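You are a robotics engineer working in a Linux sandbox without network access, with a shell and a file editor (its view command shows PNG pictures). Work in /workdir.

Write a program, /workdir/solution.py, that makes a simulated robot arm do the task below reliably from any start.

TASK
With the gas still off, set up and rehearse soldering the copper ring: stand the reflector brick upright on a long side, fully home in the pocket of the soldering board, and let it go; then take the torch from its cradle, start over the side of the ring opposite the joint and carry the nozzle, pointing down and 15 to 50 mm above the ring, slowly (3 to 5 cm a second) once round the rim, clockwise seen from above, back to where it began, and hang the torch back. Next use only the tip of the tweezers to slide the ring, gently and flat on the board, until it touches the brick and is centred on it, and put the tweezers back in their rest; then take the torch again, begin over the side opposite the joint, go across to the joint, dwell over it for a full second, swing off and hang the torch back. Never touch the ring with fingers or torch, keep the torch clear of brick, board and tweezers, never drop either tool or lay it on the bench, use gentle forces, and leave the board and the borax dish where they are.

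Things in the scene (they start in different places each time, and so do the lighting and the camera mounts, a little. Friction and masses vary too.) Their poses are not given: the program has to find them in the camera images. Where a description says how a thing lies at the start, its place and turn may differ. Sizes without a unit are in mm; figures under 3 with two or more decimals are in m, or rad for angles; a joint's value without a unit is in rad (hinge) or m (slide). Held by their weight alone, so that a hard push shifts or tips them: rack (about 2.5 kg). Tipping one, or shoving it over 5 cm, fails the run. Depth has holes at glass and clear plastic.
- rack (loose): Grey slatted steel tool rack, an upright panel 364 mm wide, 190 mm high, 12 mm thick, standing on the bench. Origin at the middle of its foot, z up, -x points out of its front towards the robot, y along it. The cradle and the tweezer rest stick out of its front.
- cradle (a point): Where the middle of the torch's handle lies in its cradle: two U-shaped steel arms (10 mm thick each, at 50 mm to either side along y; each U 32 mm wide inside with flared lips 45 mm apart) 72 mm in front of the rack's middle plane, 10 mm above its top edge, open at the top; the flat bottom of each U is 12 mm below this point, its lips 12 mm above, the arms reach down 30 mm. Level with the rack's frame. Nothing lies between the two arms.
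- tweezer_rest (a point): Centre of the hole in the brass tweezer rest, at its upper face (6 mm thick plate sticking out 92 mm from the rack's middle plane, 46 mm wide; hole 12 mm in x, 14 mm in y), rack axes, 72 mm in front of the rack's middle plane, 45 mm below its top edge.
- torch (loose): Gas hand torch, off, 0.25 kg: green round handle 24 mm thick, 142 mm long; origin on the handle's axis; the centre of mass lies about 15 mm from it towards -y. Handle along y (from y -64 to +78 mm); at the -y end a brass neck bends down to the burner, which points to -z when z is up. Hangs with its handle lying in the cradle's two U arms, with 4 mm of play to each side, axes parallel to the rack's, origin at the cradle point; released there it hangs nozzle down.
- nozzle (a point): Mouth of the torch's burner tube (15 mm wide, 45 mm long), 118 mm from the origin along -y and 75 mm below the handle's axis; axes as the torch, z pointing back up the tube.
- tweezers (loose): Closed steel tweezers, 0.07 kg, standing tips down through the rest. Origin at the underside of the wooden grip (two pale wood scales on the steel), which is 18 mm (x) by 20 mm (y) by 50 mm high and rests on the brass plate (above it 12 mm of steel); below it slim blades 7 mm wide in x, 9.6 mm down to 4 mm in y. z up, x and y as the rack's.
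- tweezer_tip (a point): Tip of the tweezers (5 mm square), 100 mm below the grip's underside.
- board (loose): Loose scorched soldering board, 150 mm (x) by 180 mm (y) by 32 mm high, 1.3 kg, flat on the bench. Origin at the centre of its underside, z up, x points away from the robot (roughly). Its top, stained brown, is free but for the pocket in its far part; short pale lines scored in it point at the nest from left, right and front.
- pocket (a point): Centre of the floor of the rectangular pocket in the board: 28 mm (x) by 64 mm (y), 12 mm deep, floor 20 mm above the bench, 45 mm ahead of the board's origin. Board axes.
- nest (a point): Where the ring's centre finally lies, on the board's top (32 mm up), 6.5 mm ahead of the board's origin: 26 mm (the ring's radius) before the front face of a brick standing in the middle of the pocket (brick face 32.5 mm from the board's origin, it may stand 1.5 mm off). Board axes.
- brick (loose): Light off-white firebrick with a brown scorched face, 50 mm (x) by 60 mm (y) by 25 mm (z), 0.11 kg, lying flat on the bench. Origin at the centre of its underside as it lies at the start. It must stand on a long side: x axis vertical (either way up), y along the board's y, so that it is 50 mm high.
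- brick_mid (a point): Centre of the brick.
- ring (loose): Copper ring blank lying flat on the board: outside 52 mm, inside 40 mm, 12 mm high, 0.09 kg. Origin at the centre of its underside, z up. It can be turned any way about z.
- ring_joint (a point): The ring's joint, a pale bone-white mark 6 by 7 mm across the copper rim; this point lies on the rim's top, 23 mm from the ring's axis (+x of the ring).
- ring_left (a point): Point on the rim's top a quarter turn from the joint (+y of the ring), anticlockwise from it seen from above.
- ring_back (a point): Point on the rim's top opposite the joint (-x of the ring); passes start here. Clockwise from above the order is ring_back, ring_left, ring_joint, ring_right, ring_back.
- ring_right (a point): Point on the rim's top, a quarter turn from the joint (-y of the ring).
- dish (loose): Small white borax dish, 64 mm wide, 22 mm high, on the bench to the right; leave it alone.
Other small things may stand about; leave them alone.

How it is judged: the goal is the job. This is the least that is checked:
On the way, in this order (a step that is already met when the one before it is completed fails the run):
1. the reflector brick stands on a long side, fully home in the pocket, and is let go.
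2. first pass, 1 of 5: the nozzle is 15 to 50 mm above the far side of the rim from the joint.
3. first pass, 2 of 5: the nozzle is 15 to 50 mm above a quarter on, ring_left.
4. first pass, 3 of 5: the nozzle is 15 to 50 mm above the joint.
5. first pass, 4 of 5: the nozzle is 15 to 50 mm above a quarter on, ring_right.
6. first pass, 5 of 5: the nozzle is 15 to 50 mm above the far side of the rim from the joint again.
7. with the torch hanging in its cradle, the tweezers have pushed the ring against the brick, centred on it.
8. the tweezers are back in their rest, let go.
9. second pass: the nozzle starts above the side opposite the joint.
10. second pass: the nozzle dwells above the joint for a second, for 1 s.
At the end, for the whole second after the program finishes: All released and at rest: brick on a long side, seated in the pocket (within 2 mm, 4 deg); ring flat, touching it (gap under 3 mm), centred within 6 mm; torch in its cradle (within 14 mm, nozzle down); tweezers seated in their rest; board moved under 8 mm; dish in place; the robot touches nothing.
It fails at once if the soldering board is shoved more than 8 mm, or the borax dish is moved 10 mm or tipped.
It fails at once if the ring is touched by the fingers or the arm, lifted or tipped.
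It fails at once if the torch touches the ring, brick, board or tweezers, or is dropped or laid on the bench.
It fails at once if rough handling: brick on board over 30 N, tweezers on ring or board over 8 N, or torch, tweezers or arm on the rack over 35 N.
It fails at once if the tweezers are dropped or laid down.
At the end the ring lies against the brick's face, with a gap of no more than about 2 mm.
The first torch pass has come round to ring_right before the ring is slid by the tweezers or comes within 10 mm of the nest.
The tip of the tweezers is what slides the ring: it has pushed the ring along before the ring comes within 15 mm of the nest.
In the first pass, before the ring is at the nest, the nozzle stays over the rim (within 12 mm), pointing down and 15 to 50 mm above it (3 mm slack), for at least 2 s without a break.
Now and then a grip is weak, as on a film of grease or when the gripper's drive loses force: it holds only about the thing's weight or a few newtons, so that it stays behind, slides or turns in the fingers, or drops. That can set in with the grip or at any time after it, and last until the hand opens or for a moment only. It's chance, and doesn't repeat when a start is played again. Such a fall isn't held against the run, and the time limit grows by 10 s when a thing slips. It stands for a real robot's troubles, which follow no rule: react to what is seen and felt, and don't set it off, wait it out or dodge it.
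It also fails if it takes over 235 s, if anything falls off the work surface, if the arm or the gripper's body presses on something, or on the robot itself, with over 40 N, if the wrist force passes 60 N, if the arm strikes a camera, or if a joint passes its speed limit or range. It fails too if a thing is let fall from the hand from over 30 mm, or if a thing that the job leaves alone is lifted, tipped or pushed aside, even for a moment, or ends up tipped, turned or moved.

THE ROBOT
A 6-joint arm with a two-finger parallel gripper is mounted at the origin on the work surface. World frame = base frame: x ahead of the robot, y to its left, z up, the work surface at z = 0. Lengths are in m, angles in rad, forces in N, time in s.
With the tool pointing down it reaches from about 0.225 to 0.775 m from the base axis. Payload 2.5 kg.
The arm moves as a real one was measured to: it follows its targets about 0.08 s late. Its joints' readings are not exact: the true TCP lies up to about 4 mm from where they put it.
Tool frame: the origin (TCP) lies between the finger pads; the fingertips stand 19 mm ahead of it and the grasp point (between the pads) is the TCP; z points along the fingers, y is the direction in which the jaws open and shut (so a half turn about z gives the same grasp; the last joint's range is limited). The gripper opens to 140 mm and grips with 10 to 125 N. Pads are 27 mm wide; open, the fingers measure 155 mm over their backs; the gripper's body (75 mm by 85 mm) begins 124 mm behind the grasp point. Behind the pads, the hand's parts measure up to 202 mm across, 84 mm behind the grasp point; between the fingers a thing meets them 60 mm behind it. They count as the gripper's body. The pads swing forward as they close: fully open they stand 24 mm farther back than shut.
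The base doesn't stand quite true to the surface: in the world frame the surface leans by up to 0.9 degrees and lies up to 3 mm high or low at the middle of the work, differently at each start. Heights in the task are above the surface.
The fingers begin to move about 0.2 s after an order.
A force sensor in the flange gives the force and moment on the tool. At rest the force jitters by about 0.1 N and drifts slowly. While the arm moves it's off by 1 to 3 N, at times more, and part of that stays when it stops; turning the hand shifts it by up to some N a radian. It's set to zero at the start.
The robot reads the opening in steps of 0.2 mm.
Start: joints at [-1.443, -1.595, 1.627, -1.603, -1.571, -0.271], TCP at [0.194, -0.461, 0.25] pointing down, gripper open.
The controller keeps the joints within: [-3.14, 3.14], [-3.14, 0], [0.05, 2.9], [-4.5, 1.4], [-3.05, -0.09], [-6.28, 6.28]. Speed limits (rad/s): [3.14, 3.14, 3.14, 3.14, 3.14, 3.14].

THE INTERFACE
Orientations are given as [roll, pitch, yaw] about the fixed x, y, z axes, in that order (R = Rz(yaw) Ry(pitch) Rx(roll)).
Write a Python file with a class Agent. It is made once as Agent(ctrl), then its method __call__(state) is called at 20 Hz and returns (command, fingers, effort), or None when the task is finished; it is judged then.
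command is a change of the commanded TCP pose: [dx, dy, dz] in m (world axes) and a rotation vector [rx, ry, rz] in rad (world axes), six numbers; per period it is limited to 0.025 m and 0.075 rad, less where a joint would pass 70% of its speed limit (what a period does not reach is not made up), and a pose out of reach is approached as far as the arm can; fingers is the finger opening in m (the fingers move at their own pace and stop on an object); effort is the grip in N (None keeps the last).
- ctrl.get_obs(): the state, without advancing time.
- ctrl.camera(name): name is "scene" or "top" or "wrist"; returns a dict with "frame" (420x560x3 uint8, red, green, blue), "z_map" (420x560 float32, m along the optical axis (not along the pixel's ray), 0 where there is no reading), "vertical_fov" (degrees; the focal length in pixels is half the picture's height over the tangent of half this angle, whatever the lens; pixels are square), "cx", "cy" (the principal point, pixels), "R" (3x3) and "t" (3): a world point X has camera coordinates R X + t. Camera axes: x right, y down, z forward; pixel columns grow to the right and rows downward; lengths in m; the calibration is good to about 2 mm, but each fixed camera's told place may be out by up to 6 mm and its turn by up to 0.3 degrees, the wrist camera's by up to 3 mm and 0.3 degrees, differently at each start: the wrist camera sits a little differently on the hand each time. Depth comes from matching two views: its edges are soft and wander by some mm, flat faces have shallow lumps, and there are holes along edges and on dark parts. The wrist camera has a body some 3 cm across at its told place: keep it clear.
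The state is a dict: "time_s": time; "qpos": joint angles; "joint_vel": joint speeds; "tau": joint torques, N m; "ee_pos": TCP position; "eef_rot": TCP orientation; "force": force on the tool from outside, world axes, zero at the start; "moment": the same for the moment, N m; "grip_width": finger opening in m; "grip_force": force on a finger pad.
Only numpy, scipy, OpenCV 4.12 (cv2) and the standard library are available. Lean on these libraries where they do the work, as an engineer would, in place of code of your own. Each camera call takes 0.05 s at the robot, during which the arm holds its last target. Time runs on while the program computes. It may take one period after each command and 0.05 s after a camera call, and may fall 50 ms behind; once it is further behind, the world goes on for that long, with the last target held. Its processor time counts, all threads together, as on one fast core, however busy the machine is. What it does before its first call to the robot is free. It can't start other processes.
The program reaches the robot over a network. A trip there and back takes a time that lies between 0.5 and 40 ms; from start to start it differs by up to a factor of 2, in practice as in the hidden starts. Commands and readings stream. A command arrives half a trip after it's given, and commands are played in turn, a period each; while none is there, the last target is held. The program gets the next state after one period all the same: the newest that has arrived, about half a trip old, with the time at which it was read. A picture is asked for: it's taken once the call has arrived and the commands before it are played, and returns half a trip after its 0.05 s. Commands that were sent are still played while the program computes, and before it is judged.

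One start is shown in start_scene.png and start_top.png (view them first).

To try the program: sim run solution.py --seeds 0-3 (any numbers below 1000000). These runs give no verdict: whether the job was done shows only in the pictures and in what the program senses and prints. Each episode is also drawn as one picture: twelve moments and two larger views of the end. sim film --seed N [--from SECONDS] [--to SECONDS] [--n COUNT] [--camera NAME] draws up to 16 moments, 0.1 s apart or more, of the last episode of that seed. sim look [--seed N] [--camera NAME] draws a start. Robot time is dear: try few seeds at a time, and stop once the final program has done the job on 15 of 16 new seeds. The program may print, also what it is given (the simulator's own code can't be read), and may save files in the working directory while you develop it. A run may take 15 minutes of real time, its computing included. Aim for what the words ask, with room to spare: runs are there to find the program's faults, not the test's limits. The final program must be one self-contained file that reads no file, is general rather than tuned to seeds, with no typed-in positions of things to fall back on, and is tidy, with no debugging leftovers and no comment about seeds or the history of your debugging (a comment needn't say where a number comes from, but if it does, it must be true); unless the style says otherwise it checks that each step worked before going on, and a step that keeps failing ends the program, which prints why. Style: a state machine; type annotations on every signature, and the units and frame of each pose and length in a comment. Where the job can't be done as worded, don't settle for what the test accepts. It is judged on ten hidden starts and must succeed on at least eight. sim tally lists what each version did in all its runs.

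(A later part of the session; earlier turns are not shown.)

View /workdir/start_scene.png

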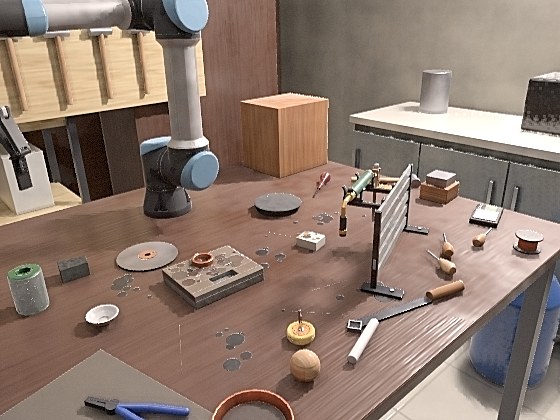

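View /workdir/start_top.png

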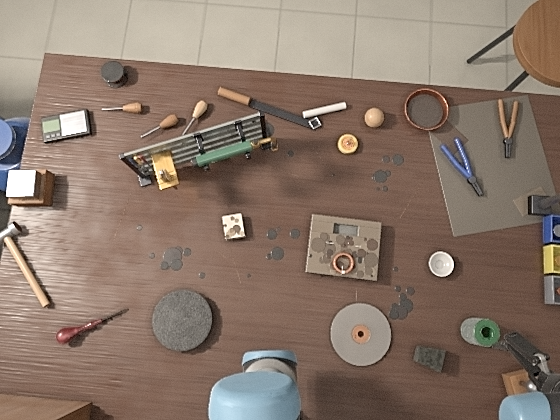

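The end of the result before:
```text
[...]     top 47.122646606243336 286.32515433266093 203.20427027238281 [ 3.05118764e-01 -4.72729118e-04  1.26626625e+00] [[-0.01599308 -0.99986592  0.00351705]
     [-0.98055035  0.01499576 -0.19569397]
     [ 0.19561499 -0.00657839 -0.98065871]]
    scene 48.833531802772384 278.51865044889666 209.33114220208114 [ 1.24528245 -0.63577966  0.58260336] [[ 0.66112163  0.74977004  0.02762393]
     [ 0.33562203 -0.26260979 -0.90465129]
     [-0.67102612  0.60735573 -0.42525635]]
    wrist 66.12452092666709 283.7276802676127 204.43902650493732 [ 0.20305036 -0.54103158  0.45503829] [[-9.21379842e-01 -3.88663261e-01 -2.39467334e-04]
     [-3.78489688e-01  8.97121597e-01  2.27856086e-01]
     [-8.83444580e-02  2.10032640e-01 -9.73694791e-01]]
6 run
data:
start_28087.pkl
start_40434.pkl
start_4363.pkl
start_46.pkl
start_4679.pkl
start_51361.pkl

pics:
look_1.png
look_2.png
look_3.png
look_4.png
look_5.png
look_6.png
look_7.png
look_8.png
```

```bash
cd /workdir; cat > viz.py <<'E'
import pickle,numpy as np,cv2
def cloud(c):
    z=c['z_map'];f=210/np.tan(np.radians(c['vertical_fov'])/2)
    v,u=np.mgrid[:420,:560]
    P=np.stack([(u-c['cx'])/f*z,(v-c['cy'])/f*z,z],-1)
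    return (P-c['t'])@c['R']
def hm(c,lo,hi):
    P=cloud(c);h=np.clip((P[...,2]-lo)/(hi-lo),0,1)
    im=cv2.applyColorMap((h*255).astype(np.uint8),cv2.COLORMAP_TURBO);im[c['z_map']==0]=0
    return im
def rgb(c): return c['frame'][...,::-1].copy()
def up(im,k): return cv2.resize(im,None,fx=k,fy=k,interpolation=cv2.INTER_CUBIC)
E
python3 -c "
from viz import *
d=pickle.load(open('data/start_4363.pkl','rb'))
a=np.hstack([rgb(d['top']),hm(d['top'],-.01,.06),hm(d['top'],0,.25)])
b=np.hstack([rgb(d['scene']),hm(d['scene'],-.01,.06),hm(d['scene'],0,.25)])
c=np.hstack([rgb(d['wrist']),hm(d['wrist'],-.01,.06),hm(d['wrist'],0.2,.4)])
cv2.imwrite('m.png',np.vstack([a,b,c]))
from scipy.spatial.transform import Rotation as Ro
st=d['st'];R=Ro.from_euler('xyz',st['eef_rot']).as_matrix();c=d['wrist']
print(R.T@(-c['R'].T@c['t']-st['ee_pos']),R.T@c['R'].T)
"
```

View /workdir/m.png

```text
[ 0.07741607  0.02298212 -0.204839  ] [[ 3.76088606e-04 -9.73694111e-01 -2.27858811e-01]
 [ 9.99999899e-01  4.21819200e-04 -1.51998961e-04]
 [ 2.44115714e-04 -2.27858730e-01  9.73694171e-01]]
```

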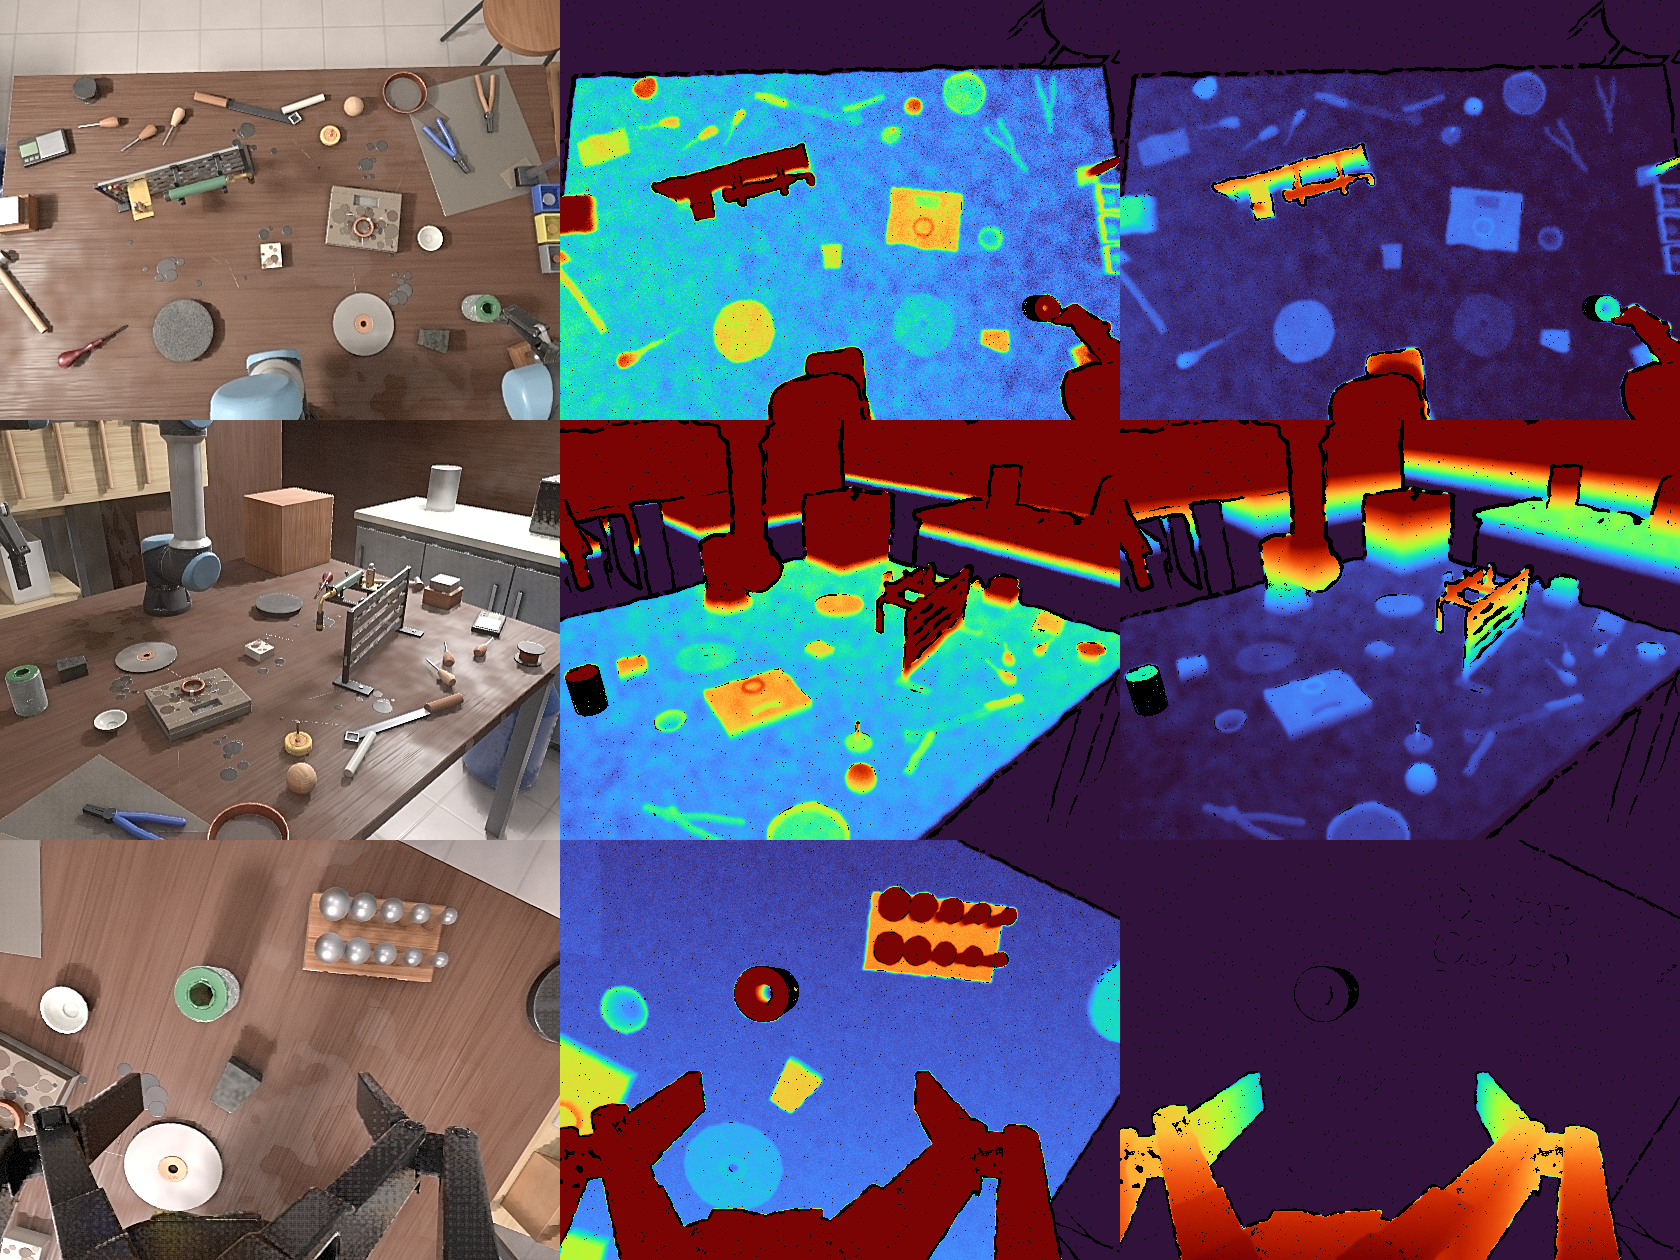

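```bash
cd /workdir; cat > kin.py <<'E'
import numpy as np
from scipy.spatial.transform import Rotation as Ro
D=[0.1625,0,0,0.1333,0.0997,0.0996];A=[0,-0.425,-0.3922,0,0,0];AL=[np.pi/2,0,0,np.pi/2,-np.pi/2,0]
def frames(q):
    T=np.diag([-1.,-1,1,1]);o=[]
    for qi,d,a,al in zip(q,D,A,AL):
        c,s,ca,sa=np.cos(qi),np.sin(qi),np.cos(al),np.sin(al)
        T=T@np.array([[c,-s*ca,s*sa,a*c],[s,c*ca,-c*sa,a*s],[0,sa,ca,d],[0,0,0,1]]);o.append(T)
    return o
E
python3 -c "
from kin import *
np.set_printoptions(precision=4,suppress=True)
F=frames([-1.4433  , -1.5945  ,  1.6272  , -1.6035  , -1.5708  , -0.271308])
print(F[-1]);print(Ro.from_euler('xyz',[np.pi,0,-1.172]).as_matrix())
"
cat > coarse.py <<'E'
from viz import *
import glob
np.set_printoptions(precision=4,suppress=True)
ims=[]
for fn in sorted(glob.glob('data/start_*.pkl')):
    d=pickle.load(open(fn,'rb'));c=d['top'];P=cloud(c);ok=c['z_map']>0
    m=ok&(P[...,0]>.2)&(P[...,0]<.8)&(abs(P[...,1])<.5)&(abs(P[...,2])<.025)
    Q=P[m];A=np.c_[Q[:,:2],np.ones(len(Q))];w=np.ones(len(Q),bool)
    for t in (.008,.005,.004,.003): k=np.linalg.lstsq(A[w],Q[w,2],rcond=None)[0];w=abs(A@k-Q[:,2])<t
    h=P[...,2]-P[...,0]*k[0]-P[...,1]*k[1]-k[2]
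    print(fn,k)
    for lo,hi in((.016,.06),(.13,.23)):
      n,L=cv2.connectedComponents((ok&(h>lo)&(h<hi)&(P[...,0]>.15)&(P[...,0]<.8)&(P[...,1]<.55)&(P[...,1]>-.4)).astype(np.uint8))
      for i in range(1,n):
        if (L==i).sum()>150:
            r=cv2.minAreaRect(P[L==i][:,:2].astype(np.float32));print('  ',np.array(r[0]),np.array(r[1]),round(r[2]),np.median(h[L==i]).round(4),np.median(c['frame'][L==i],0))
E
python3 coarse.py
```

```text
[[-0.9215 -0.3883 -0.      0.1935]
 [-0.3883  0.9215 -0.     -0.4608]
 [ 0.     -0.     -1.      0.475 ]
 [ 0.      0.      0.      1.    ]]
[[ 0.3883 -0.9215 -0.    ]
 [-0.9215 -0.3883 -0.    ]
 [ 0.      0.     -1.    ]]
data/start_28087.pkl [-0.0142  0.0036  0.0077]
   [ 0.7362 -0.1233] [0.0468 0.0422] 13 0.0192 [250. 200. 147.]
   [ 0.5104 -0.1411] [0.1832 0.1609] 84 0.0317 [157. 140. 123.]
   [0.4572 0.1218] [0.0594 0.0517] 13 0.0237 [209. 194. 175.]
   [0.2411 0.2623] [0.147  0.1447] 51 0.0254 [106. 102.  97.]
   [ 0.2051 -0.3589] [0.0684 0.0598] 78 0.0339 [86. 82. 74.]
   [0.1959 0.5172] [0.0339 0.1   ] 39 0.0274 [135.  85.  81.]
   [0.5889 0.3441] [0.1208 0.3591] 24 0.1688 [116. 110.  87.]
   [0.177 0.03 ] [0.0529 0.1179] 0 0.2069 [132. 144. 149.]
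data/start_40434.pkl [-0.0117 -0.0033  0.0013]
   [0.7018 0.1219] [0.0861 0.1002] 79 0.0391 [86. 77. 66.]
   [ 0.5354 -0.1135] [0.1917 0.1607] 87 0.0307 [133. 117. 103.]
   [0.4175 0.1647] [0.0492 0.0622] 82 0.0257 [228. 209. 193.]
   [0.2422 0.2537] [0.1471 0.1469] 5 0.0255 [116. 111. 106.]
   [0.1885 0.5091] [0.0368 0.0956] 18 0.0306 [125.  72.  69.]
   [ 0.1991 -0.3666] [0.0675 0.0546] 89 0.0344 [76. 72. 64.]
   [0.604  0.2748] [0.1197 0.3661] 16 0.1707 [106.  98.  84.]
   [0.1789 0.0216] [0.1191 0.0516] 88 0.2034 [101. 107. 111.]
data/start_4363.pkl [-0.0019  0.0092  0.0061]
   [ 0.7511 -0.1352] [0.042  0.0495] 17 0.0188 [248. 195. 142.]
   [0.6522 0.0914] [0.0816 0.0897] 50 0.034 [99. 88. 80.]
   [0.6293 0.2101] [0.0143 0.0921] 9 0.0421 [98. 90. 81.]
   [ 0.5186 -0.212 ] [0.1895 0.1599] 82 0.032 [166. 149. 132.]
   [0.4286 0.032 ] [0.0463 0.0593] 89 0.0233 [255. 244. 226.]
   [0.2496 0.2536] [0.1448 0.1467] 11 0.0243 [136. 131. 125.]
   [ 0.2099 -0.3663] [0.0685 0.0534] 82 0.0343 [92. 88. 80.]
   [0.1946 0.515 ] [0.0345 0.081 ] 17 0.0289 [152.  89.  87.]
   [0.5901 0.2516] [0.1187 0.3525] 14 0.1703 [126. 128. 108.]
   [0.1881 0.0204] [0.1264 0.0568] 81 0.2057 [119.  128.  135.5]
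data/start_46.pkl [-0.0007  0.0131 -0.0002]
   [0.6605 0.1821] [0.0561 0.0935] 59 0.0375 [95. 85. 72.]
   [ 0.5149 -0.165 ] [0.1584 0.1881] 2 0.0313 [162. 146. 130.]
   [0.4153 0.0223] [0.0525 0.0646] 66 0.0232 [212.  198.  181.5]
   [0.2445 0.2536] [0.1432 0.1467] 17 0.0246 [123. 120. 115.]
   [ 0.2027 -0.3642] [0.0736 0.056 ] 84 0.0333 [90. 88. 80.]
   [0.202  0.5123] [0.0361 0.1008] 37 0.0288 [138.  88.  84.]
   [0.5736 0.3237] [0.1174 0.3657] 18 0.1691 [135. 129. 108.]
   [0.1837 0.0252] [0.0413 0.1203] 5 0.2077 [124.5 137.  141.5]
data/start_4679.pkl [ 0.0133  0.0001 -0.0042]
   [ 0.5531 -0.1445] [0.1607 0.1888] 20 0.0307 [142. 127. 111.]
   [0.4494 0.1345] [0.0519 0.0621] 77 0.0246 [236. 221. 204.]
   [0.2427 0.2467] [0.1473 0.148 ] 58 0.0254 [120. 116. 111.]
   [ 0.2081 -0.3695] [0.0622 0.0518] 85 0.0343 [78. 75. 67.]
   [0.1854 0.5174] [0.0364 0.0686] 10 0.0302 [131.  73.  71.]
   [0.5994 0.2517] [0.1155 0.3704] 21 0.169 [112. 104.  86.]
   [0.1821 0.0176] [0.1232 0.0533] 86 0.2125 [105. 114. 120.]
data/start_51361.pkl [0.0045 0.0105 0.0021]
   [0.7122 0.1346] [0.0635 0.0989] 69 0.0369 [86. 79. 75.]
   [ 0.5319 -0.1104] [0.1567 0.1866] 9 0.0318 [146. 129. 114.]
   [0.4565 0.0717] [0.058  0.0499] 11 0.0226 [234. 217. 200.]
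   [0.2497 0.2546] [0.1479 0.1475] 47 0.0255 [116. 111. 106.]
   [ 0.2113 -0.3659] [0.0698 0.0542] 83 0.0345 [84. 79. 71.]
   [0.1899 0.5191] [0.0362 0.0626] 12 0.0299 [126.  69.  65.]
   [0.6169 0.289 ] [0.1141 0.3777] 14 0.1696 [114. 109.  93.]
   [0.1873 0.0189] [0.1235 0.0512] 85 0.2088 [107. 117. 124.]
```

```bash
cd /workdir; cat > explore.py <<'E'
import pickle,numpy as np,cv2
from scipy.spatial.transform import Rotation as Ro
def cloud(c):
    z=c['z_map'];f=210/np.tan(np.radians(c['vertical_fov'])/2)
    v,u=np.mgrid[:420,:560]
    P=np.stack([(u-c['cx'])/f*z,(v-c['cy'])/f*z,z],-1)
    return (P-c['t'])@c['R']
def down(y): return Ro.from_euler('xyz',[np.pi,0,y])
class Agent:
    def __init__(s,ctrl):
        s.c=ctrl;s.g=s.run();s.w=.14;s.log=[];s.pics=[]
    def __call__(s,st):
        s.st=st
        if not s.log: s.p=st['ee_pos'].copy();s.R=Ro.from_euler('xyz',st['eef_rot'])
        s.log.append((st,s.p.copy(),s.R.as_matrix()))
        d=next(s.g,None)
        if d is None:
            pickle.dump((s.log,s.pics),open('/workdir/data/ex_%d.pkl'%s.id,'wb'));print(s.id);return None
        return d,s.w,40
    def move(s,p,R,v=.3,w=1.):
        p=np.array(p);dp=p-s.p;rv=(R*s.R.inv()).as_rotvec()
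        n=int(max(np.linalg.norm(dp)/v,np.linalg.norm(rv)/w,.25)*1.875/.05)+1
        t=np.linspace(0,1,n+1);u=np.diff(10*t**3-15*t**4+6*t**5)
        for k in u:
            s.p=s.p+dp*k;s.R=Ro.from_rotvec(rv*k)*s.R
            yield np.r_[dp*k,rv*k]
    def wait(s,t):
        for _ in range(int(t/.05)): yield np.zeros(6)
    def snap(s,name,cams=('wrist',),t=.4):
        yield from s.wait(t)
        s.pics.append((name,s.st,{n:s.c.camera(n) for n in cams}))
    def run(s):
        c=s.c.camera('top');s.id=int(abs(c['t'][0])*1e6);P=cloud(c);ok=c['z_map']>0
        s.pics.append(('start',s.st,{'top':c,'wrist':s.c.camera('wrist'),'scene':s.c.camera('scene')}))
        m=ok&(P[...,0]>.2)&(P[...,0]<.8)&(abs(P[...,1])<.5)&(abs(P[...,2])<.025)
        Q=P[m];A=np.c_[Q[:,:2],np.ones(len(Q))];w=np.ones(len(Q),bool)
        for t in (.008,.005,.004,.003): k=np.linalg.lstsq(A[w],Q[w,2],rcond=None)[0];w=abs(A@k-Q[:,2])<t
        h=P[...,2]-P[...,0]*k[0]-P[...,1]*k[1]-k[2]
        for lo,hi in((.016,.06),(.13,.23)):
          n,L=cv2.connectedComponents((ok&(h>lo)&(h<hi)&(P[...,0]>.3)&(P[...,0]<.8)&(P[...,1]<.55)&(P[...,1]>-.4)).astype(np.uint8))
          for i in range(1,n):
            if (L==i).sum()>150:
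              r=cv2.minAreaRect(P[L==i][:,:2].astype(np.float32));a,b=sorted(r[1])
              if lo<.1 and .14<a<.17: board=np.array(r[0])
              if lo<.1 and .04<a<.06 and b<.07 and np.median(c['frame'][L==i][:,2])>160: brick=np.array(r[0])
              if lo>.1 and b>.3: rack=np.array(r[0]);ry=np.radians(r[2])
        ax=np.array([np.cos(ry),np.sin(ry)]);ay=np.array([-ax[1],ax[0]])
        yield from s.move([*(board+[-.01,0]),.11],down(0));yield from s.snap('board0')
        yield from s.move([*(board+[0,0.01]),.11],down(-np.pi/2));yield from s.snap('board90')
        for w in (0,.02,.06,.1,.14):
            s.w=w;yield from s.snap('w%g'%w,t=1.2)
        yield from s.move([*(brick+[-.02,0]),.10],down(0));yield from s.snap('brick')
        yield from s.move([*(brick+[-.02,0]),.30],down(0))
        yield from s.move([*(rack-.03*ax+.0*ay),.28],down(ry-np.pi/2));yield from s.snap('torch',('wrist','scene'))
        yield from s.move([*(rack-.03*ax+.12*ay),.28],down(ry-np.pi/2));yield from s.snap('tweez')
        yield from s.move([*(rack-.14*ax+.1*ay),.28],down(ry));yield from s.snap('rackfront')
E
sim run explore.py --seeds 0-2
```

```text
seed 0: ran (26.33 s)
  peaks (forces smoothed over 0.04 s; joint_speed as a share of its limit): {'wrist_N': 1.62, 'joint_speed': 0.42}
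  printed:
    4363
seed 1: ran (26.28 s)
  peaks (forces smoothed over 0.04 s; joint_speed as a share of its limit): {'wrist_N': 1.62, 'joint_speed': 0.4}
  printed:
    28087
seed 2: ran (26.8 s)
  peaks (forces smoothed over 0.04 s; joint_speed as a share of its limit): {'wrist_N': 1.62, 'joint_speed': 0.4}
  printed:
    51361
seed 0 drawn, picture: /workdir/pics/film_9_0.png
seed 1 drawn, picture: /workdir/pics/film_9_1.png
seed 2 drawn, picture: /workdir/pics/film_9_2.png
3 run
```

```bash
cd /workdir; python3 -c "
from viz import *
log,pics=pickle.load(open('data/ex_4363.pkl','rb'))
D={n:c for n,s,c in pics}
k=1.5
cv2.imwrite('m.png',np.vstack([np.hstack([up(rgb(D[n]['wrist']),k),up(hm(D[n]['wrist'],0,.06),k)]) for n in ('board0','w0.02','brick')]))
cv2.imwrite('m2.png',np.vstack([np.hstack([up(rgb(D[n]['wrist']),k),up(hm(D[n]['wrist'],0.1,.23),k)]) for n in ('torch','tweez','rackfront')]))
from scipy.spatial.transform import Rotation as Ro
np.set_printoptions(precision=4,suppress=True)
for st,p,R in log[::8]: print(round(st['time_s'],2),(st['ee_pos']-p)*1e3,(Ro.from_euler('xyz',st['eef_rot'])*Ro.from_matrix(R).inv()).as_rotvec(),st['force'].round(2),st['grip_width'],st['grip_force'])
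"
```

View /workdir/m.png

View /workdir/m2.png

```text
0.0 [0. 0. 0.] [ 0. -0. -0.] [0. 0. 0.] 0.14007 0.0
0.56 [-3.1833 -2.5352  1.3972] [-0.0001  0.     -0.0117] [-1.37  0.12 -0.45] 0.14007 0.0
0.96 [-9.8569 -7.9149  4.4077] [-0.0001  0.     -0.0368] [-2.71 -0.61 -0.24] 0.14007 0.0
1.36 [-14.5178 -11.7241   6.545 ] [-0.0001 -0.     -0.0545] [-4.12  1.87 -1.09] 0.14007 0.0
1.76 [-14.4746 -11.6746   6.5503] [-0.     -0.0001 -0.0543] [-6.38 -0.27 -1.39] 0.14007 0.0
2.16 [-9.765  -7.7553  4.3515] [ 0.0001  0.0001 -0.0365] [-8.21 -1.85 -0.85] 0.14007 0.0
2.56 [-3.099  -2.3769  1.3214] [ 0.0001  0.0001 -0.0115] [-8.3  -3.14  0.17] 0.14007 0.0
2.96 [-0.0021  0.0161 -0.018 ] [ 0.  0. -0.] [-8.79 -3.54 -0.3 ] 0.14007 0.0
3.41 [-0.002  -0.0033  0.0016] [-0.     -0.      0.0004] [-9.02 -3.88 -0.36] 0.14007 0.0
3.81 [-0.1182 -0.1217  0.0012] [ 0.     -0.      0.0186] [-8.75 -3.73 -0.81] 0.14007 0.0
4.21 [-0.3012 -0.3046 -0.0007] [-0.     -0.      0.0468] [-7.14 -2.15 -0.11] 0.14007 0.0
4.61 [-0.4198 -0.4266  0.0039] [-0.     -0.      0.0664] [-5.85 -0.23 -0.05] 0.14007 0.0
5.01 [-0.4329 -0.4325 -0.0066] [0.     0.     0.0678] [-1.94 -0.29 -0.37] 0.14007 0.0
5.41 [-0.3144 -0.311  -0.0011] [ 0.     -0.      0.0503] [ 0.25  0.29 -0.64] 0.14007 0.0
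5.81 [-0.1431 -0.137  -0.0027] [0.     0.     0.0223] [ 2.39 -0.3  -0.29] 0.14007 0.0
6.21 [-0.0083 -0.004  -0.0046] [0.     0.     0.0014] [ 2.78 -1.05 -0.54] 0.14007 0.0
6.61 [ 0.0025 -0.0014  0.0001] [-0. -0. -0.] [ 3.09 -0.77 -0.78] 0.14007 0.0
7.06 [-0.0021  0.0019 -0.0055] [ 0.  0. -0.] [ 3.07 -0.95 -0.94] 0.10511000000000001 0.0
7.46 [-0.0045 -0.0043 -0.0055] [ 0.  0. -0.] [ 2.71 -0.91 -0.38] 0.00506 0.0
7.86 [-0.0021  0.0019 -0.0055] [ 0.  0. -0.] [ 2.84 -1.03 -0.66] 0.0 0.0
8.31 [ 0.0002  0.0051 -0.0055] [ 0.  0. -0.] [ 2.88 -0.98 -0.42] 0.02001 0.0
8.71 [-0.0045 -0.0043 -0.0055] [ 0.  0. -0.] [ 3.06 -1.09 -0.57] 0.02001 0.0
9.17 [-0.0045 -0.0043 -0.0055] [ 0.  0. -0.] [ 2.94 -0.97 -0.48] 0.02001 0.0
9.57 [-0.0045 -0.0043 -0.0055] [ 0.  0. -0.] [ 3.01 -0.94 -0.38] 0.06003 0.0
9.97 [-0.0045 -0.0043 -0.0055] [ 0.  0. -0.] [ 2.77 -1.12 -0.85] 0.06003 0.0
10.42 [ 0.0025 -0.0014  0.0001] [-0. -0. -0.] [ 2.8  -1.08 -0.28] 0.06003 0.0
10.82 [-0.0016  0.0015  0.001 ] [-0. -0. -0.] [ 2.88 -0.91 -0.57] 0.10005 0.0
11.22 [0.0048 0.0018 0.0001] [ 0. -0. -0.] [ 2.71 -0.78 -0.82] 0.10005 0.0
11.67 [-0.0022 -0.0011 -0.0055] [ 0.  0. -0.] [ 2.75 -1.21 -0.39] 0.10005 0.0
12.07 [-0.0021  0.0019 -0.0055] [ 0.  0. -0.] [ 3.27 -1.31 -0.44] 0.14007 0.0
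12.47 [-0.0021  0.0019 -0.0055] [ 0.  0. -0.] [ 3.   -0.83 -0.41] 0.14007 0.0
12.92 [ 0.194  -0.4249  0.0131] [-0.     -0.     -0.0028] [ 2.9  -1.47 -0.55] 0.14007 0.0
13.32 [ 1.8121 -3.878   0.1397] [ 0.      0.     -0.0257] [ 2.35 -1.8   0.06] 0.14007 0.0
13.72 [ 3.7471 -7.9624  0.335 ] [-0.      0.     -0.0532] [ 0.52  0.36 -0.7 ] 0.14007 0.0
14.12 [  4.8492 -10.2248   0.4551] [ 0.      0.     -0.0687] [-1.8  -0.06  0.39] 0.14007 0.0
14.52 [ 4.5806 -9.6279  0.4405] [-0.    -0.    -0.065] [-5.17  0.16  0.38] 0.14007 0.0
14.92 [ 3.0561 -6.4307  0.2954] [ 0.     -0.     -0.0436] [-7.65 -2.99 -1.11] 0.14007 0.0
15.32 [ 1.0687 -2.2475  0.1136] [ 0.     -0.     -0.0154] [-8.75 -3.48 -0.41] 0.14007 0.0
15.72 [ 0.006  -0.0086  0.0054] [-0.     -0.     -0.0001] [-8.03 -3.59 -0.32] 0.14007 0.0
16.18 [-0.0039 -0.0012 -0.1012] [ 0.  0. -0.] [-8.23 -3.66 -0.28] 0.14007 0.0
16.57 [ -0.1483   0.0316 -14.8768] [ 0.0002  0.0009 -0.    ] [-9.24 -3.75 -1.44] 0.14007 0.0
16.98 [  0.2572  -0.0597 -17.8296] [-0.0001 -0.0004  0.    ] [-9.43 -3.41  0.26] 0.14007 0.0
17.38 [ 0.1576 -0.0433 -1.5705] [-0.0002 -0.0007 -0.    ] [-8.7  -4.03 -0.16] 0.14007 0.0
17.77 [-1.4304 -2.0501  0.1594] [-0.      0.0001  0.0124] [-9.28 -3.17 -0.61] 0.14007 0.0
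18.18 [-5.184  -7.3315  0.7431] [-0.0001 -0.0001  0.045 ] [-8.45 -3.2  -1.15] 0.14007 0.0
18.57 [ -7.7106 -10.9144   1.1015] [-0.     -0.0001  0.0676] [-6.57 -0.52  0.71] 0.14007 0.0
18.98 [ -7.3032 -10.3084   1.0011] [0.     0.     0.0644] [-3.78  0.05 -0.96] 0.14007 0.0
19.38 [-4.2159 -5.899   0.5034] [0.     0.0001 0.0374] [-0.52 -0.03 -1.4 ] 0.14007 0.0
19.77 [-0.6997 -0.9489  0.025 ] [0.     0.0001 0.0064] [ 0.91 -0.09  0.03] 0.14007 0.0
20.18 [-0.0001 -0.0035  0.001 ] [-0. -0. -0.] [ 1.26 -0.18  0.3 ] 0.14007 0.0
20.68 [  3.1934 -12.7694   0.0039] [-0.0002 -0.     -0.0008] [ 2.05 -2.04 -0.81] 0.14007 0.0
21.07 [ 1.9154 -7.9729 -0.0269] [0.0002 0.0001 0.0007] [ 1.58  1.06 -0.07] 0.14007 0.0
21.48 [-0.0079  0.0132 -0.0057] [-0.  0.  0.] [1.   0.09 0.56] 0.14007 0.0
21.93 [ 0.4565  0.1927 -0.0121] [ 0.      0.     -0.0068] [1.19 0.2  0.95] 0.14007 0.0
22.32 [ 2.1647  0.9548 -0.0275] [-0.      0.     -0.0328] [ 0.94  0.62 -0.39] 0.14007 0.0
22.73 [ 3.8289  1.6968 -0.026 ] [-0.      0.     -0.0585] [-2.24  0.08  0.24] 0.14007 0.0
23.12 [ 4.5333  2.0147 -0.0008] [-0.      0.     -0.0696] [-5.3   0.26  0.74] 0.14007 0.0
23.52 [3.9577 1.7609 0.0219] [ 0.     -0.     -0.0611] [-7.15 -1.31 -0.98] 0.14007 0.0
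23.93 [2.3634 1.0534 0.0281] [ 0.     -0.     -0.0367] [-8.5  -4.38 -0.48] 0.14007 0.0
24.32 [0.5956 0.2706 0.0178] [ 0.     -0.     -0.0095] [-9.4  -5.51  0.87] 0.14007 0.0
24.73 [ 0.0023 -0.0004  0.0039] [ 0. -0. -0.] [-10.14  -4.78   0.12] 0.14007 0.0
```

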